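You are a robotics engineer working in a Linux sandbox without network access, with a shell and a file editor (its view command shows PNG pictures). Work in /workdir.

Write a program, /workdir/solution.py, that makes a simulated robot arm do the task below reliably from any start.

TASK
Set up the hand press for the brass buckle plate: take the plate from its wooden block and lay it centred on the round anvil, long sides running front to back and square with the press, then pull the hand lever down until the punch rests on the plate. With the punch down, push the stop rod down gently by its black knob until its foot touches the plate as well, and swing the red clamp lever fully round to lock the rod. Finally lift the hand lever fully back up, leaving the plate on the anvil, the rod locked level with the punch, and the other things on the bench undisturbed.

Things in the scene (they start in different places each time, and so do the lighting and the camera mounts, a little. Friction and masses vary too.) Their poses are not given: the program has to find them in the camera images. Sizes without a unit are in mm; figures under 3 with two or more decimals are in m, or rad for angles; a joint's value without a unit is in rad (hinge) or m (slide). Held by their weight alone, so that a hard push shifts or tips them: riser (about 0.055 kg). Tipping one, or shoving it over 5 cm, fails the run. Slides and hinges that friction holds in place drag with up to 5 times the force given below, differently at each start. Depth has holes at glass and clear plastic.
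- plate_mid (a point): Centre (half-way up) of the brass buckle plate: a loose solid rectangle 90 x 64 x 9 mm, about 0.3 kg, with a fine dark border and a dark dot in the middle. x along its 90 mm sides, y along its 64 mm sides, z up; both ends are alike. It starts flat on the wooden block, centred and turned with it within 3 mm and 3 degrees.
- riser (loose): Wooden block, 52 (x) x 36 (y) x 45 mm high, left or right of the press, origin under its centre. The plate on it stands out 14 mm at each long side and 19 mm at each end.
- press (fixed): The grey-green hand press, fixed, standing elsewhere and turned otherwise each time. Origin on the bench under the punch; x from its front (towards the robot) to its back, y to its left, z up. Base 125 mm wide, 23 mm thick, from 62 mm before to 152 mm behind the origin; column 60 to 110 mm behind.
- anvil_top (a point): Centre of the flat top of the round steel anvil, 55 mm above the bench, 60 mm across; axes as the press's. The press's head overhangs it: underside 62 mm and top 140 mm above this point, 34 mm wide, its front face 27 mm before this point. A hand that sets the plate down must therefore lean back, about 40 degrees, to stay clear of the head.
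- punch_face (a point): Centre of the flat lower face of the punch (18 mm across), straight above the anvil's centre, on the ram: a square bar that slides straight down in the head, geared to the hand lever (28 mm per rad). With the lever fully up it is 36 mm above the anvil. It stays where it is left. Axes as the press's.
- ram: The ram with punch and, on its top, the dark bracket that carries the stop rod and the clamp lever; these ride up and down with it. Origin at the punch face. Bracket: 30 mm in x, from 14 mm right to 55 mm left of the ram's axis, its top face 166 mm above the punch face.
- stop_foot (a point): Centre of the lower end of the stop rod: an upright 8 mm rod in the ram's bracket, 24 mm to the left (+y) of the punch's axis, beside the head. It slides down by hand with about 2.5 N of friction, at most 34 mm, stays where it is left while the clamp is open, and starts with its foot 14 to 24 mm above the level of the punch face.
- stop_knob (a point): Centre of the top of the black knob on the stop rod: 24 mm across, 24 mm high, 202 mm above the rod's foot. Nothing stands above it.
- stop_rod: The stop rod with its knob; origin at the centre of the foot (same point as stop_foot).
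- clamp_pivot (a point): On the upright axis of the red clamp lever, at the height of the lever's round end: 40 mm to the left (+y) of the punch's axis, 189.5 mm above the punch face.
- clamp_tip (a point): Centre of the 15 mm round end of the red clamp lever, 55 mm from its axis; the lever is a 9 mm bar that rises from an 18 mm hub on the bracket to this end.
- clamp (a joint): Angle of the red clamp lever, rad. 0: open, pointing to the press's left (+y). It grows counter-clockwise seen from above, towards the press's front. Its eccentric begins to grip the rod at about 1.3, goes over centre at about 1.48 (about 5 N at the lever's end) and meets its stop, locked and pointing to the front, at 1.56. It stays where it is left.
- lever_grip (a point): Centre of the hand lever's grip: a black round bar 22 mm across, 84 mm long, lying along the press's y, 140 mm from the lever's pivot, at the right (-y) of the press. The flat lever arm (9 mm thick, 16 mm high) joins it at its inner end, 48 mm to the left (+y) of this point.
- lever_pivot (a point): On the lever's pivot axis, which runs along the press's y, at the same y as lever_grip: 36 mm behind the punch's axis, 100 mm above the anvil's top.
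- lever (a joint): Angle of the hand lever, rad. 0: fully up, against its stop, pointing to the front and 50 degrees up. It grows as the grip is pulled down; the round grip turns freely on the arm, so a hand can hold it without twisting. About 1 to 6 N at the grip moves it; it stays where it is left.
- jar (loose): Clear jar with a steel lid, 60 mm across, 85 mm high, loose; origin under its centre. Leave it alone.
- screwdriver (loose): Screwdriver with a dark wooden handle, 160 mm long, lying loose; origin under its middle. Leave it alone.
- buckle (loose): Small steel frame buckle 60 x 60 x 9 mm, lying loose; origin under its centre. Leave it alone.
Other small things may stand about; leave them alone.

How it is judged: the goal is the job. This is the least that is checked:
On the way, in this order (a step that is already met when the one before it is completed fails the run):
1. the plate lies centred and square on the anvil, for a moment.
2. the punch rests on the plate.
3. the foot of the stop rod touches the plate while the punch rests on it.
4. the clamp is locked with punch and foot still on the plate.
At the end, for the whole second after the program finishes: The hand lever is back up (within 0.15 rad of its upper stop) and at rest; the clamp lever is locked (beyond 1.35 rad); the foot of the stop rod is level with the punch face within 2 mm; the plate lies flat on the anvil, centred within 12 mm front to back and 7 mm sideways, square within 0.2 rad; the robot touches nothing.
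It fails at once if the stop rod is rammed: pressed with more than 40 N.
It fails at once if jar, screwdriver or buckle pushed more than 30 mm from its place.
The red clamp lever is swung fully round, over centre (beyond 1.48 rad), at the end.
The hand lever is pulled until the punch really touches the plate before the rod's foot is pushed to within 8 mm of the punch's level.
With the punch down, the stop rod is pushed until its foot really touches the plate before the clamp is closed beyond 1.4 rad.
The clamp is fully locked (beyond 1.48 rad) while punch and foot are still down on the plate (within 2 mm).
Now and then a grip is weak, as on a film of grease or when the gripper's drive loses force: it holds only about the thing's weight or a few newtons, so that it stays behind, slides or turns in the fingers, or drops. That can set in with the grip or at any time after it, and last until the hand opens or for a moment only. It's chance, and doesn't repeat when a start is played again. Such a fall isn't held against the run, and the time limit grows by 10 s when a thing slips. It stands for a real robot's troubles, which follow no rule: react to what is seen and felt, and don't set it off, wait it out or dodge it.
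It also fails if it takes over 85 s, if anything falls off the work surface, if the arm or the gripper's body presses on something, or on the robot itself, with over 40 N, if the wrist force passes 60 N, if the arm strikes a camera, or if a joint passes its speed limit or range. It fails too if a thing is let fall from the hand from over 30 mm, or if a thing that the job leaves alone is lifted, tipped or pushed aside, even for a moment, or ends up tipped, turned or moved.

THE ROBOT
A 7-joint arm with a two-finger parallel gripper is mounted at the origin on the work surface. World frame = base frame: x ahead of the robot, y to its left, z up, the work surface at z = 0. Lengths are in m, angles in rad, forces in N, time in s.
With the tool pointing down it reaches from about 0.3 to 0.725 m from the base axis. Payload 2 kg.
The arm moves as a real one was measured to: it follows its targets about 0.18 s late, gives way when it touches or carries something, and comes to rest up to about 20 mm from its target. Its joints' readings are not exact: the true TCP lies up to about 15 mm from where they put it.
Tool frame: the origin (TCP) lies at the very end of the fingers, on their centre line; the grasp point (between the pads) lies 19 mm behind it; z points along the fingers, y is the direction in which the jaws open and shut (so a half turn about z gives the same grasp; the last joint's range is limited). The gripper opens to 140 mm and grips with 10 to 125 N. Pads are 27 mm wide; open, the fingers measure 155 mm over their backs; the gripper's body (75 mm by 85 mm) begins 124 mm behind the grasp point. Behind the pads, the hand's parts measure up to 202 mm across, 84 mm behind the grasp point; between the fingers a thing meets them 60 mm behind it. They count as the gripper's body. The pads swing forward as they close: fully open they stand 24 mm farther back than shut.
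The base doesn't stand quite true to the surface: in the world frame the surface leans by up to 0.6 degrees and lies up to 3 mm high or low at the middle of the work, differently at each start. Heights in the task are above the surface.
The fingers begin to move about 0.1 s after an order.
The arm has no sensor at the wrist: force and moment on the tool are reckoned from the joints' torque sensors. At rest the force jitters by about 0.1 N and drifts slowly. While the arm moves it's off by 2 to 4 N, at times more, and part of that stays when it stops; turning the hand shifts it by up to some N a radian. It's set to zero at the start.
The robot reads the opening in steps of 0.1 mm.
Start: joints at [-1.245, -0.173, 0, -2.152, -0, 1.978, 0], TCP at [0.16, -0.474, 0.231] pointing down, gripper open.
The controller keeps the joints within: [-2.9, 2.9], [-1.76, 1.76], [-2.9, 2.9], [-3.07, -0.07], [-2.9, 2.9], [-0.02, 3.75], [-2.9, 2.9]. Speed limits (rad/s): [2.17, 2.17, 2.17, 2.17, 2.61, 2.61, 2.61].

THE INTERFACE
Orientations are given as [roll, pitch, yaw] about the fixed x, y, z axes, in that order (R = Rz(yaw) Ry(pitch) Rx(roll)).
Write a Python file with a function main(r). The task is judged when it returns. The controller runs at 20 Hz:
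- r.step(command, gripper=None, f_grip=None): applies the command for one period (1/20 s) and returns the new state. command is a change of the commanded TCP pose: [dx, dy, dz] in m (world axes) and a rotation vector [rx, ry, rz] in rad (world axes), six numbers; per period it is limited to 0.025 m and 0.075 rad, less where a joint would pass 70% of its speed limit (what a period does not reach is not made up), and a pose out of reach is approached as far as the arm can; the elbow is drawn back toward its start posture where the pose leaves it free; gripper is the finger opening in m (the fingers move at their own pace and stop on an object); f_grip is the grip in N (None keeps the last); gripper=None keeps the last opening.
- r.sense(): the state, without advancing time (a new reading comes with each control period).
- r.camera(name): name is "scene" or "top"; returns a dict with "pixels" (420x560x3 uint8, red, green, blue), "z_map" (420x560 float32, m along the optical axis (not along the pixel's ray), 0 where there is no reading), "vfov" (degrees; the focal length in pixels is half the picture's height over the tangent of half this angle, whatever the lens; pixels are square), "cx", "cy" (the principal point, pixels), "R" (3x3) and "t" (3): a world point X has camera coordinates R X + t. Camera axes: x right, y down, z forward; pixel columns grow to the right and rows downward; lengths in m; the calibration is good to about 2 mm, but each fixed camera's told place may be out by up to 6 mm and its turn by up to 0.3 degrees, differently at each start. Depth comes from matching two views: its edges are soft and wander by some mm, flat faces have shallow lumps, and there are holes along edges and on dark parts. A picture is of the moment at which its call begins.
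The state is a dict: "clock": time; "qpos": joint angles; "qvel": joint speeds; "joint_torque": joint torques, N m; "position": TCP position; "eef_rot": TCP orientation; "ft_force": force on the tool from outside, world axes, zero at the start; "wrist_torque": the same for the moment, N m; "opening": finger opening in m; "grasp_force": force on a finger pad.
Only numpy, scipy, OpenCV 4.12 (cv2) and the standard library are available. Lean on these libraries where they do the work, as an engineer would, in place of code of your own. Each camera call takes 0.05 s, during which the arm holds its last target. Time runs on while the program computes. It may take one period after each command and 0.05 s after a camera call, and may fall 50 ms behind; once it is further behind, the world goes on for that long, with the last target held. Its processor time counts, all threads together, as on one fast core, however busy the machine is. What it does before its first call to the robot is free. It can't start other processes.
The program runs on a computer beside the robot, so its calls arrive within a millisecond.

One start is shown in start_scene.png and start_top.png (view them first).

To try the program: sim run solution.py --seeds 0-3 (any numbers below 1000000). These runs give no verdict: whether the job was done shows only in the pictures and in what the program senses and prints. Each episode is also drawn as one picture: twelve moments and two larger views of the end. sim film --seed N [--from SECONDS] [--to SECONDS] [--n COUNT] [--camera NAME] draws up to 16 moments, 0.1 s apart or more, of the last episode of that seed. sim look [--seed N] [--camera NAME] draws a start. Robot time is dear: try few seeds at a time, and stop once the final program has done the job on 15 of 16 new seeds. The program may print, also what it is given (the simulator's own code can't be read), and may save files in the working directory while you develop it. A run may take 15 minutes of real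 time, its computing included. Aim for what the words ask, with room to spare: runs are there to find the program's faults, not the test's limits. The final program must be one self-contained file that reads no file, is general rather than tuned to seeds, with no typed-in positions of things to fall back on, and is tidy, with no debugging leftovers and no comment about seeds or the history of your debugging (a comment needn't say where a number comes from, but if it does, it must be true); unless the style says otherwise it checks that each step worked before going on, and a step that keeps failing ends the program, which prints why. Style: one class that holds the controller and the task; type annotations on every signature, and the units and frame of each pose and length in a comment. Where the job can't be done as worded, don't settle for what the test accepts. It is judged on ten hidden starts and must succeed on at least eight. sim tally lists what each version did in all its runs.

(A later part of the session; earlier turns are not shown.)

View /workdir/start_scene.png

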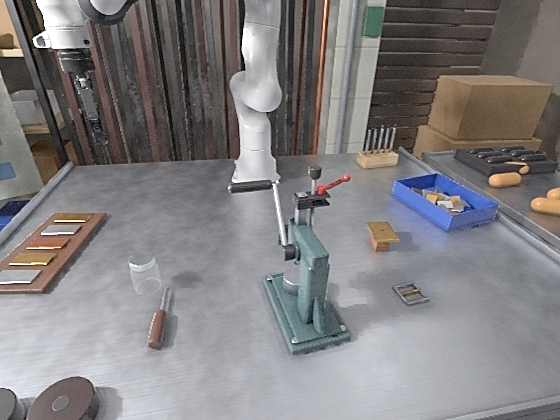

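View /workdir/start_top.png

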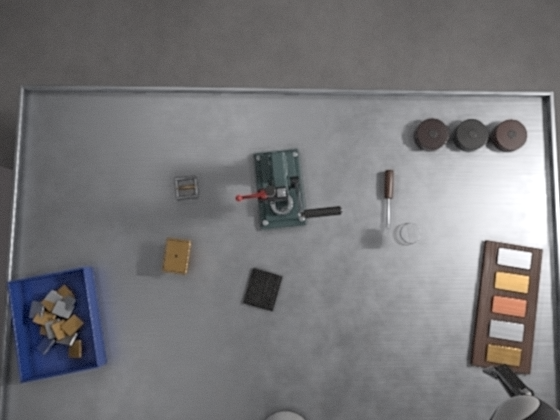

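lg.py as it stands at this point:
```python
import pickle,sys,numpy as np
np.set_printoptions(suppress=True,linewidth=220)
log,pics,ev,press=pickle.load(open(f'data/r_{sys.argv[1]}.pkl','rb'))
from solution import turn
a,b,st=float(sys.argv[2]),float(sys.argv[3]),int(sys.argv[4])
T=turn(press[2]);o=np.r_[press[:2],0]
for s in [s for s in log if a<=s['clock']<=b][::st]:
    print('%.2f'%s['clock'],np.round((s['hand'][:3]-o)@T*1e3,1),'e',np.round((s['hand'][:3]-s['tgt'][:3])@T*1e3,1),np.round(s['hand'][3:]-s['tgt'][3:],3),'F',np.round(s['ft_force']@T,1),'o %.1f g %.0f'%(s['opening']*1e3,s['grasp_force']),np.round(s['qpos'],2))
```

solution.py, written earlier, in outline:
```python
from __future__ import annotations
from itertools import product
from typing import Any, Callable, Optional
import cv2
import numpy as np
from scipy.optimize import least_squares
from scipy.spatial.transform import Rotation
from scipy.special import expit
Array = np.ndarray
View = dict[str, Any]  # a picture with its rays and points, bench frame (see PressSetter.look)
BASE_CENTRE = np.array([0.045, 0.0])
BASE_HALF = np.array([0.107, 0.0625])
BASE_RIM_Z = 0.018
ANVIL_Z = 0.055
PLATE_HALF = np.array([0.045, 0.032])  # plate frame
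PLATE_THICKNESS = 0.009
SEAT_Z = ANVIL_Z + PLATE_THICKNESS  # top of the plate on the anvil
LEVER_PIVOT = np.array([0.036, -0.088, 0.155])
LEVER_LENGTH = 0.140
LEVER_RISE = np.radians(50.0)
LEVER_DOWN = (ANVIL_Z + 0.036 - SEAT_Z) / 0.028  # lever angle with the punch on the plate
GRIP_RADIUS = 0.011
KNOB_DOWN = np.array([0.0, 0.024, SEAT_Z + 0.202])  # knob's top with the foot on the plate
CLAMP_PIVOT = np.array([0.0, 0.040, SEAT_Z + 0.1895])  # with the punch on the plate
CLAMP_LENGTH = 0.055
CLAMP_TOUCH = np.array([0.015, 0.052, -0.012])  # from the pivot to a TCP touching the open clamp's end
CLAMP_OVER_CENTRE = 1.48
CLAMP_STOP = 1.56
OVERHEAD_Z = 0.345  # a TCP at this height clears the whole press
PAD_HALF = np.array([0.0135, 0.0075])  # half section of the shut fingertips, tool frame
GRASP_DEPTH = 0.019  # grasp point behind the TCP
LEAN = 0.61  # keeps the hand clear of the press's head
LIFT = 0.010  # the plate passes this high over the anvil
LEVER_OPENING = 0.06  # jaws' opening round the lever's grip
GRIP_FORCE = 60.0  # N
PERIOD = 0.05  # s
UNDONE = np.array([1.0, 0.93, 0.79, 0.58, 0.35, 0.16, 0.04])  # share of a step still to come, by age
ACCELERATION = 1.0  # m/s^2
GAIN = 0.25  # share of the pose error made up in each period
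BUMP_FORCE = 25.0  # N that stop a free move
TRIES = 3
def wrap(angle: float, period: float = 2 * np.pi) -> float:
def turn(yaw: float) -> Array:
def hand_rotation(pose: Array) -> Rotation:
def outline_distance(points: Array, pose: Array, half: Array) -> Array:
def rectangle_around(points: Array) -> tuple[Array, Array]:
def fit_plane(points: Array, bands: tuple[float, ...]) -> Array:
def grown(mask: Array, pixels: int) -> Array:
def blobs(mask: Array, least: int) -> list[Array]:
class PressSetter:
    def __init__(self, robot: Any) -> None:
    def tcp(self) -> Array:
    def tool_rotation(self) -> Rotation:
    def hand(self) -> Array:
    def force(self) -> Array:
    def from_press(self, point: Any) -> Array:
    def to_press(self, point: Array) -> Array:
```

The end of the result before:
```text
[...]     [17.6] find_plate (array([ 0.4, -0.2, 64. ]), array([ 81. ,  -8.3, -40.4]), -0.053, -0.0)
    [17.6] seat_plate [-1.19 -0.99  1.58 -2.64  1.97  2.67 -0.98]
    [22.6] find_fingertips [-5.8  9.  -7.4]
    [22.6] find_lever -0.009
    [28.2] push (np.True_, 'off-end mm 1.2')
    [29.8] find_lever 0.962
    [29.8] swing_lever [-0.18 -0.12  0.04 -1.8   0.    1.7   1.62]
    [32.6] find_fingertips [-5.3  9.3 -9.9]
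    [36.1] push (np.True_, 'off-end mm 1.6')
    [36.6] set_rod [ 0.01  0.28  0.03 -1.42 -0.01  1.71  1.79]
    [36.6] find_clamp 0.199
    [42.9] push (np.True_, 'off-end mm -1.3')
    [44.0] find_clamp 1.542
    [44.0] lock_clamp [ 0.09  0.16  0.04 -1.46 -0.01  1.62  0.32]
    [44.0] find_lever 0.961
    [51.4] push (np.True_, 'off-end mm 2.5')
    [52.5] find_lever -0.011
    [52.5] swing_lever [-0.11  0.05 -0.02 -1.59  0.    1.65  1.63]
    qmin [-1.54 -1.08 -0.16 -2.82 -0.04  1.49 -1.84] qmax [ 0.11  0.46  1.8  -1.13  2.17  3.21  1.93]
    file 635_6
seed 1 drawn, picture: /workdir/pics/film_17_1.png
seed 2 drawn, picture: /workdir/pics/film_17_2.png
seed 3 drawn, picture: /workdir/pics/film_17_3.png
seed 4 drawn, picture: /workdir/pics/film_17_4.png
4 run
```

```bash
cd /workdir; python3 lg.py 607_63 39.8 42.5 2 | cut -c1-110; echo; python3 lg.py 605_-25 37.8 40 2| cut -c1-110; echo; python3 lg.py 635_6 40 43 2| cut -c1-110; cat > cv.py <<'E'
import pickle,sys,numpy as np,cv2
from solution import *
rows=[]
for key in sys.argv[1:]:
    log,pics,ev,press=pickle.load(open(f'data/r_{key}.pkl','rb'))
    class F:
        i=0
        def sense(s):return log[0]
        def camera(s,n): s.i+=1;return pics[s.i-1][2]
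    f=F();P=PressSetter(f);P.find_press();row=[]
    for name,a,n0,snap,out in [e for e in ev if e[0]=='find_clamp'][:2]:
        cam=P.cameras['scene'];px=np.mean([pics[n0+k][2]['pixels'] for k in(0,1)],0)
        u=P.project(cam,P.from_press(CLAMP_PIVOT+[0,.01,0]));M=np.c_[6*np.eye(2),200-6*u]
        im=cv2.warpAffine(np.clip(px[:,:,::-1]*1.3,0,255).astype(np.uint8),M,(400,400),flags=cv2.INTER_CUBIC)
        pr=lambda p:tuple(np.int32(np.rint((P.project(cam,P.from_press(p))-u)*6+200)).tolist())
        for a_,c in((out,(255,0,0)),(1.56,(0,255,0))): cv2.circle(im,pr(CLAMP_PIVOT+turn(a_)@[0,.055,0]),26,c,1)
        cv2.polylines(im,[np.array([pr([x,y,.23]) for x,y in((.015,.055),(.015,-.014),(-.015,-.014),(-.015,.055))])],True,(0,255,255),1)
        for c,r in(([0,.04,.24],.009),(KNOB_DOWN,.012)): cv2.polylines(im,[np.array([pr(np.array(c)+turn(t)@[r,0,0]) for t in np.arange(0,6.3,.3)])],True,(0,255,255),1)
        row.append(im)
    rows.append(np.vstack(row))
cv2.imwrite('m.png',np.hstack(rows))
E
python3 cv.py 607_63 605_-25 589_-34 635_6
```

View /workdir/m.png

```text
39.83 [  1.   92.8 241.7] e [14.3  2.5  0.2] [-0.104  0.003] F [ 2.9  1.1 -2.3] o -0.0 g 1 [ 0.2   0.17  0.03 
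39.93 [ -2.8  92.4 241.7] e [14.6  3.3  0.2] [-0.132  0.004] F [ 3.2  1.4 -1.3] o -0.0 g 1 [ 0.2   0.16  0.03 
40.03 [ -6.6  91.7 241.7] e [14.9  4.2  0.2] [-0.133  0.004] F [ 4.2  1.8 -1.6] o -0.0 g 1 [ 0.2   0.15  0.03 
40.13 [-10.5  90.6 241.7] e [14.8  5.1  0.2] [-0.137  0.005] F [ 3.9  2.8 -1.2] o -0.0 g 1 [ 0.2   0.14  0.03 
40.23 [-14.5  89.2 241.7] e [14.4  5.9  0.2] [-0.144  0.005] F [ 3.4  3.6 -0.3] o -0.0 g 1 [ 0.19  0.13  0.03 
40.33 [-18.5  87.5 241.6] e [13.8  6.7  0.1] [-0.152  0.004] F [ 3.4  3.7 -1.9] o -0.0 g 1 [ 0.19  0.12  0.03 
40.43 [-22.5  85.5 241.6] e [13.1  7.4  0.1] [-0.158  0.003] F [ 4.2  4.5 -1.2] o -0.0 g 1 [ 0.19  0.11  0.03 
40.53 [-26.3  83.2 241.6] e [12.3  8.2  0.1] [-0.163  0.002] F [ 4.9  4.5 -1.3] o -0.0 g 1 [ 0.18  0.1   0.03 
40.63 [-29.9  80.6 241.7] e [11.4  8.9  0.2] [-0.164 -0.   ] F [ 5.8  4.  -0.8] o -0.0 g 1 [ 0.18  0.09  0.03 
40.73 [-33.2  77.8 241.7] e [10.5  9.5  0.2] [-0.165 -0.002] F [ 5.4  4.3 -1.8] o -0.0 g 1 [ 0.18  0.08  0.02 
40.83 [-36.3  74.8 241.7] e [ 9.6 10.1  0.2] [-0.166 -0.003] F [ 6.1  5.3 -1.8] o -0.0 g 1 [ 0.17  0.07  0.02 
40.93 [-39.1  71.5 241.7] e [ 8.6 10.7  0.2] [-0.166 -0.003] F [ 6.4  4.9 -1.3] o -0.0 g 1 [ 0.17  0.06  0.02 
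41.03 [-41.8  68.1 241.8] e [ 7.4 11.3  0.3] [-0.166 -0.003] F [ 6.7  4.9 -1. ] o -0.0 g 1 [ 0.17  0.05  0.01 
41.13 [-44.5  64.5 242.1] e [ 5.7 11.1  0.6] [-0.167 -0.004] F [ 6.3  5.3 -0.9] o -0.0 g 1 [ 0.16  0.05  0.01 
41.23 [-46.9  61.  242.4] e [ 4.1 10.8  0.9] [-0.167 -0.004] F [ 6.   6.1 -0.3] o -0.0 g 1 [ 0.16  0.04  0.01 
41.33 [-48.9  58.  242.5] e [ 2.7 10.9  1. ] [-0.157 -0.005] F [5.4 6.9 0.2] o -0.0 g 1 [ 0.16  0.04  0.   -1.
41.43 [-50.5  55.3 242.6] e [ 1.4 11.5  1.1] [-0.138 -0.005] F [4.5 8.7 0.2] o -0.0 g 2 [ 0.16  0.03  0.   -1.
41.53 [-51.   55.2 242.6] e [ 1.  14.8  1.1] [-0.097 -0.004] F [ 4.8 10.4  0.7] o -0.0 g 2 [ 0.16  0.03 -0.   
41.63 [-51.4  55.  242.6] e [ 0.6 18.1  1.1] [-0.047 -0.003] F [ 4.8 10.8  0.7] o -0.0 g 2 [ 0.16  0.03 -0.   
41.73 [-51.6  54.9 242.6] e [ 0.4 10.1  1.1] [-0.022 -0.002] F [ 4.5 10.3  1. ] o -0.0 g 2 [ 0.16  0.03 -0.   
41.83 [-51.7  55.2 242.6] e [0.3 2.4 1.1] [-0.014 -0.001] F [3.1 6.8 1.5] o -0.0 g 0 [ 0.16  0.03 -0.   -1.86 
41.93 [-52.6  56.2 242.2] e [-0.6 -0.5  0.7] [-0.012 -0.002] F [2.4 5.7 0.9] o -0.0 g 0 [ 0.16  0.02  0.   -1.
42.03 [-54.7  57.8 241. ] e [-2.8 -5.2 -0.5] [-0.01  -0.005] F [2.6 5.8 0.4] o -0.0 g 0 [ 0.16  0.02  0.01 -1.
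42.13 [-56.2  61.8 240.1] e [-4.3 -3.1 -1.4] [-0.002 -0.007] F [2.3 5.5 0.8] o -0.0 g 0 [ 0.16  0.02  0.01 -1.
42.23 [-56.5  66.9 240.1] e [-4.6  2.  -6. ] [ 0.009 -0.008] F [2.  6.  0.5] o -0.0 g 0 [ 0.17  0.02  0.01 -1.
42.33 [-56.3  69.4 240.9] e [ -4.4   4.5 -17.2] [ 0.016 -0.007] F [ 2.2  6.1 -0. ] o -0.0 g 0 [ 0.17  0.02  0.
42.43 [-55.5  68.8 244.2] e [ -3.6   4.  -30.9] [ 0.018 -0.001] F [ 2.1  5.9 -0.7] o -0.0 g 0 [ 0.17  0.01  0.

37.81 [-15.9  87.9 242.1] e [12.1  4.1  0.6] [-0.162  0.005] F [ 2.7  0.1 -0.1] o -0.0 g 1 [ 0.06  0.13  0.04 
37.91 [-19.5  86.4 242.1] e [12.   5.1  0.6] [-0.155  0.005] F [1.8 0.4 0.9] o -0.0 g 1 [ 0.06  0.12  0.04 -1.
38.01 [-23.3  84.4 242.1] e [11.5  5.7  0.6] [-0.154  0.005] F [1.7 0.5 0.2] o -0.0 g 1 [ 0.06  0.11  0.04 -1.
38.11 [-26.8  82.1 242.1] e [11.   6.4  0.6] [-0.158  0.004] F [ 2.8 -0.6 -0.8] o -0.0 g 1 [ 0.05  0.09  0.04 
38.21 [-30.2  79.5 242.1] e [10.5  7.1  0.6] [-0.159  0.002] F [ 2.2  0.4 -1.6] o -0.0 g 1 [ 0.05  0.08  0.04 
38.31 [-33.4  76.8 242.1] e [9.8 7.8 0.6] [-0.159 -0.   ] F [ 2.1  0.4 -0.6] o -0.0 g 1 [ 0.05  0.07  0.03 -1.
38.41 [-36.8  74.2 242.2] e [8.6 8.8 0.7] [-0.161 -0.003] F [ 1.4  0.3 -0.2] o -0.0 g 1 [ 0.04  0.06  0.03 -1.
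38.51 [-40.2  71.5 242.3] e [7.1 9.8 0.8] [-0.163 -0.005] F [ 1.7  0.7 -0.5] o -0.0 g 1 [ 0.04  0.05  0.03 -1.
38.61 [-43.4  68.5 242.3] e [ 5.5 10.8  0.8] [-0.162 -0.007] F [1.4 1.6 0. ] o -0.0 g 1 [ 0.04  0.04  0.03 -1.
38.71 [-46.   65.3 242.3] e [ 4.  10.9  0.8] [-0.158 -0.008] F [1.7 1.7 0.3] o -0.0 g 1 [ 0.04  0.03  0.02 -1.
38.81 [-47.9  61.7 242.3] e [ 2.9 10.4  0.8] [-0.154 -0.007] F [2.1 3.1 0.2] o -0.0 g 1 [ 0.04  0.02  0.02 -1.
38.91 [-49.4  58.1 242.3] e [ 2.  10.1  0.8] [-0.151 -0.007] F [1.6 4.  0.3] o -0.0 g 2 [ 0.04  0.02  0.01 -1.
39.01 [-50.3  56.7 242.3] e [ 1.6 12.   0.8] [-0.14  -0.007] F [1.7 5.5 0.3] o -0.0 g 2 [ 0.04  0.01  0.01 -1.
39.11 [-50.8  56.7 242.3] e [ 1.2 15.5  0.8] [-0.068 -0.005] F [ 1.6  5.8 -0.4] o -0.0 g 2 [ 0.04  0.01  0.01 
39.21 [-51.1  56.5 242.3] e [ 1.  18.8  0.8] [-0.034 -0.003] F [ 1.3  6.7 -0. ] o -0.0 g 3 [ 0.04  0.01  0.01 
39.31 [-51.2  56.4 242.3] e [ 0.9 16.4  0.8] [-0.019 -0.001] F [ 1.3  7.  -0.3] o -0.0 g 3 [ 0.04  0.    0.01 
39.41 [-51.2  56.4 242.4] e [0.6 8.5 0.9] [-0.01  0.  ] F [ 1.7  4.7 -0.4] o -0.0 g 2 [ 0.04  0.    0.01 -1.91
39.51 [-51.4  57.1 242.4] e [0.3 4.1 0.9] [-0.008  0.   ] F [ 0.4  1.2 -0.5] o -0.0 g 0 [ 0.04  0.    0.01 -1.
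39.61 [-52.   57.9 241.8] e [-0.6 -1.1  0.3] [-0.006 -0.001] F [-0.2  0.2 -0.9] o -0.0 g 0 [ 0.04  0.    0.01 
39.71 [-53.5  59.8 240.6] e [-2.3 -4.  -0.9] [-0.002 -0.003] F [-0.  -0.1 -0.7] o -0.0 g 0 [ 0.04  0.    0.02 
39.81 [-54.8  63.9 240.3] e [-3.5 -0.  -2.4] [ 0.007 -0.003] F [-1.1  1.2 -0.7] o -0.0 g 0 [ 0.05  0.    0.02 
39.91 [-55.8  67.6 240.2] e [ -4.5   3.6 -11.1] [ 0.016 -0.003] F [-1.3  1.4 -1.5] o -0.0 g 0 [ 0.05  0.    0.

40.00 [ -2.8  93.6 240.5] e [16.4  5.  -1. ] [-0.113 -0.002] F [ 2.4  2.9 -1.8] o -0.0 g 1 [ 0.11  0.33  0.03 
40.10 [ -6.6  92.8 240.7] e [16.5  6.  -0.8] [-0.134 -0.002] F [ 2.7  2.6 -1.9] o -0.0 g 1 [ 0.11  0.32  0.03 
40.20 [-10.2  92.1 240.6] e [16.7  7.3 -0.9] [-0.133 -0.002] F [ 3.5  3.1 -1.5] o -0.0 g 1 [ 0.11  0.31  0.03 
40.30 [-13.9  90.9 240.6] e [16.6  8.4 -0.9] [-0.133 -0.003] F [ 4.1  1.8 -2.3] o -0.0 g 1 [ 0.1   0.29  0.04 
40.40 [-17.7  89.4 240.6] e [16.2  9.5 -0.9] [-0.139 -0.004] F [ 3.8  2.2 -2.7] o -0.0 g 1 [ 0.1   0.28  0.04 
40.50 [-21.4  87.6 240.6] e [15.7 10.6 -0.9] [-0.145 -0.004] F [ 3.5  1.1 -2.7] o -0.0 g 1 [ 0.1   0.27  0.04 
40.60 [-25.1  85.5 240.7] e [14.9 11.6 -0.8] [-0.149 -0.005] F [ 4.3  1.6 -1.9] o -0.0 g 1 [ 0.09  0.26  0.05 
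40.70 [-28.6  83.1 240.8] e [14.1 12.6 -0.7] [-0.152 -0.005] F [ 4.3  2.4 -1.6] o -0.0 g 1 [ 0.09  0.24  0.05 
40.80 [-31.9  80.5 241.2] e [13.1 13.6 -0.3] [-0.154 -0.005] F [ 4.5  1.9 -1.8] o -0.0 g 1 [ 0.08  0.23  0.05 
40.90 [-35.2  77.7 241.9] e [11.9 14.6  0.4] [-0.156 -0.005] F [ 5.1  1.9 -2.1] o -0.0 g 1 [ 0.08  0.22  0.05 
41.00 [-38.2  74.6 242.3] e [10.5 15.4  0.8] [-0.159 -0.004] F [ 4.6  2.7 -1.4] o -0.0 g 1 [ 0.07  0.2   0.05 
41.10 [-41.   71.2 242.6] e [ 9.1 16.   1.1] [-0.161 -0.004] F [ 3.9  1.9 -2.4] o -0.0 g 1 [ 0.07  0.19  0.05 
41.20 [-43.4  67.5 242.7] e [ 7.8 16.4  1.2] [-0.162 -0.003] F [ 4.   2.1 -2.1] o -0.0 g 1 [ 0.06  0.18  0.05 
41.30 [-45.4  63.7 242.6] e [ 6.3 15.9  1.1] [-0.162 -0.002] F [ 5.   2.6 -2.5] o -0.0 g 1 [ 0.06  0.17  0.05 
41.40 [-47.   60.  242.6] e [ 4.9 15.5  1.1] [-0.159 -0.002] F [ 5.4  1.9 -1.9] o -0.0 g 1 [ 0.05  0.16  0.05 
41.50 [-48.4  56.5 242.7] e [ 3.7 15.4  1.2] [-0.151 -0.001] F [ 6.3  4.  -2.6] o -0.0 g 2 [ 0.05  0.15  0.05 
41.60 [-49.1  55.6 242.7] e [ 3.  17.8  1.2] [-0.13  -0.001] F [ 6.8  4.1 -2. ] o -0.0 g 2 [ 0.05  0.15  0.05 
41.70 [-49.6  55.7 242.7] e [ 2.6 21.3  1.2] [-0.061  0.001] F [ 7.3  4.8 -2. ] o -0.0 g 3 [ 0.05  0.15  0.05 
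41.80 [-49.9  55.6 242.7] e [ 2.4 24.7  1.2] [-0.03   0.003] F [ 8.3  5.3 -1.9] o -0.0 g 3 [ 0.05  0.14  0.05 
41.90 [-50.   55.4 242.7] e [ 2.3 28.1  1.2] [-0.017  0.005] F [ 8.3  6.2 -1.7] o -0.0 g 4 [ 0.05  0.14  0.05 
42.00 [-50.1  55.3 242.7] e [ 2.2 31.4  1.2] [-0.01   0.006] F [ 8.2  7.2 -1.1] o -0.0 g 4 [ 0.05  0.14  0.05 
42.10 [-50.2  55.1 242.7] e [ 2.1 34.7  1.2] [-0.006  0.007] F [ 7.9  8.5 -1.3] o -0.0 g 5 [ 0.04  0.14  0.05 
42.20 [-50.2  54.9 242.7] e [ 2.  38.   1.2] [-0.004  0.007] F [ 8.3  9.2 -0.9] o -0.0 g 5 [ 0.04  0.14  0.05 
42.30 [-50.3  54.7 242.7] e [ 1.9 41.3  1.2] [-0.004  0.007] F [ 8.4 10.3 -0.9] o -0.0 g 5 [ 0.04  0.14  0.05 
42.40 [-50.4  54.5 242.6] e [ 1.7 38.8  1.1] [-0.002  0.008] F [ 8.8 10.7 -0.8] o -0.0 g 6 [ 0.04  0.13  0.05 
42.50 [-50.4  54.6 242.7] e [ 1.7 30.9  1.2] [0.    0.009] F [ 9.3  9.5 -0.9] o -0.0 g 5 [ 0.04  0.13  0.05 -1
42.60 [-50.6  55.1 242.7] e [ 1.5 23.5  1.2] [0.001 0.009] F [10.1  5.7 -0.8] o -0.0 g 3 [ 0.04  0.13  0.05 -1
42.70 [-50.7  55.8 242.7] e [ 1.3 16.1  1.2] [0.002 0.009] F [8.8 2.9 0.4] o -0.0 g 2 [ 0.05  0.13  0.05 -1.73
42.80 [-50.9  56.4 242.7] e [1.1 8.8 1.2] [0.005 0.009] F [6.4 0.  1.1] o -0.0 g 0 [ 0.05  0.13  0.05 -1.73  0
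42.90 [-52.6  57.1 242.3] e [-0.6  1.5  0.8] [0.012 0.007] F [ 5.1 -0.8  0.6] o -0.0 g 0 [ 0.06  0.13  0.05 -1
43.00 [-56.2  59.6 241.5] e [-4.2  0.1 -0. ] [0.017 0.001] F [ 4.9 -0.4  0.2] o -0.0 g 0 [ 0.06  0.13  0.05 -1
```

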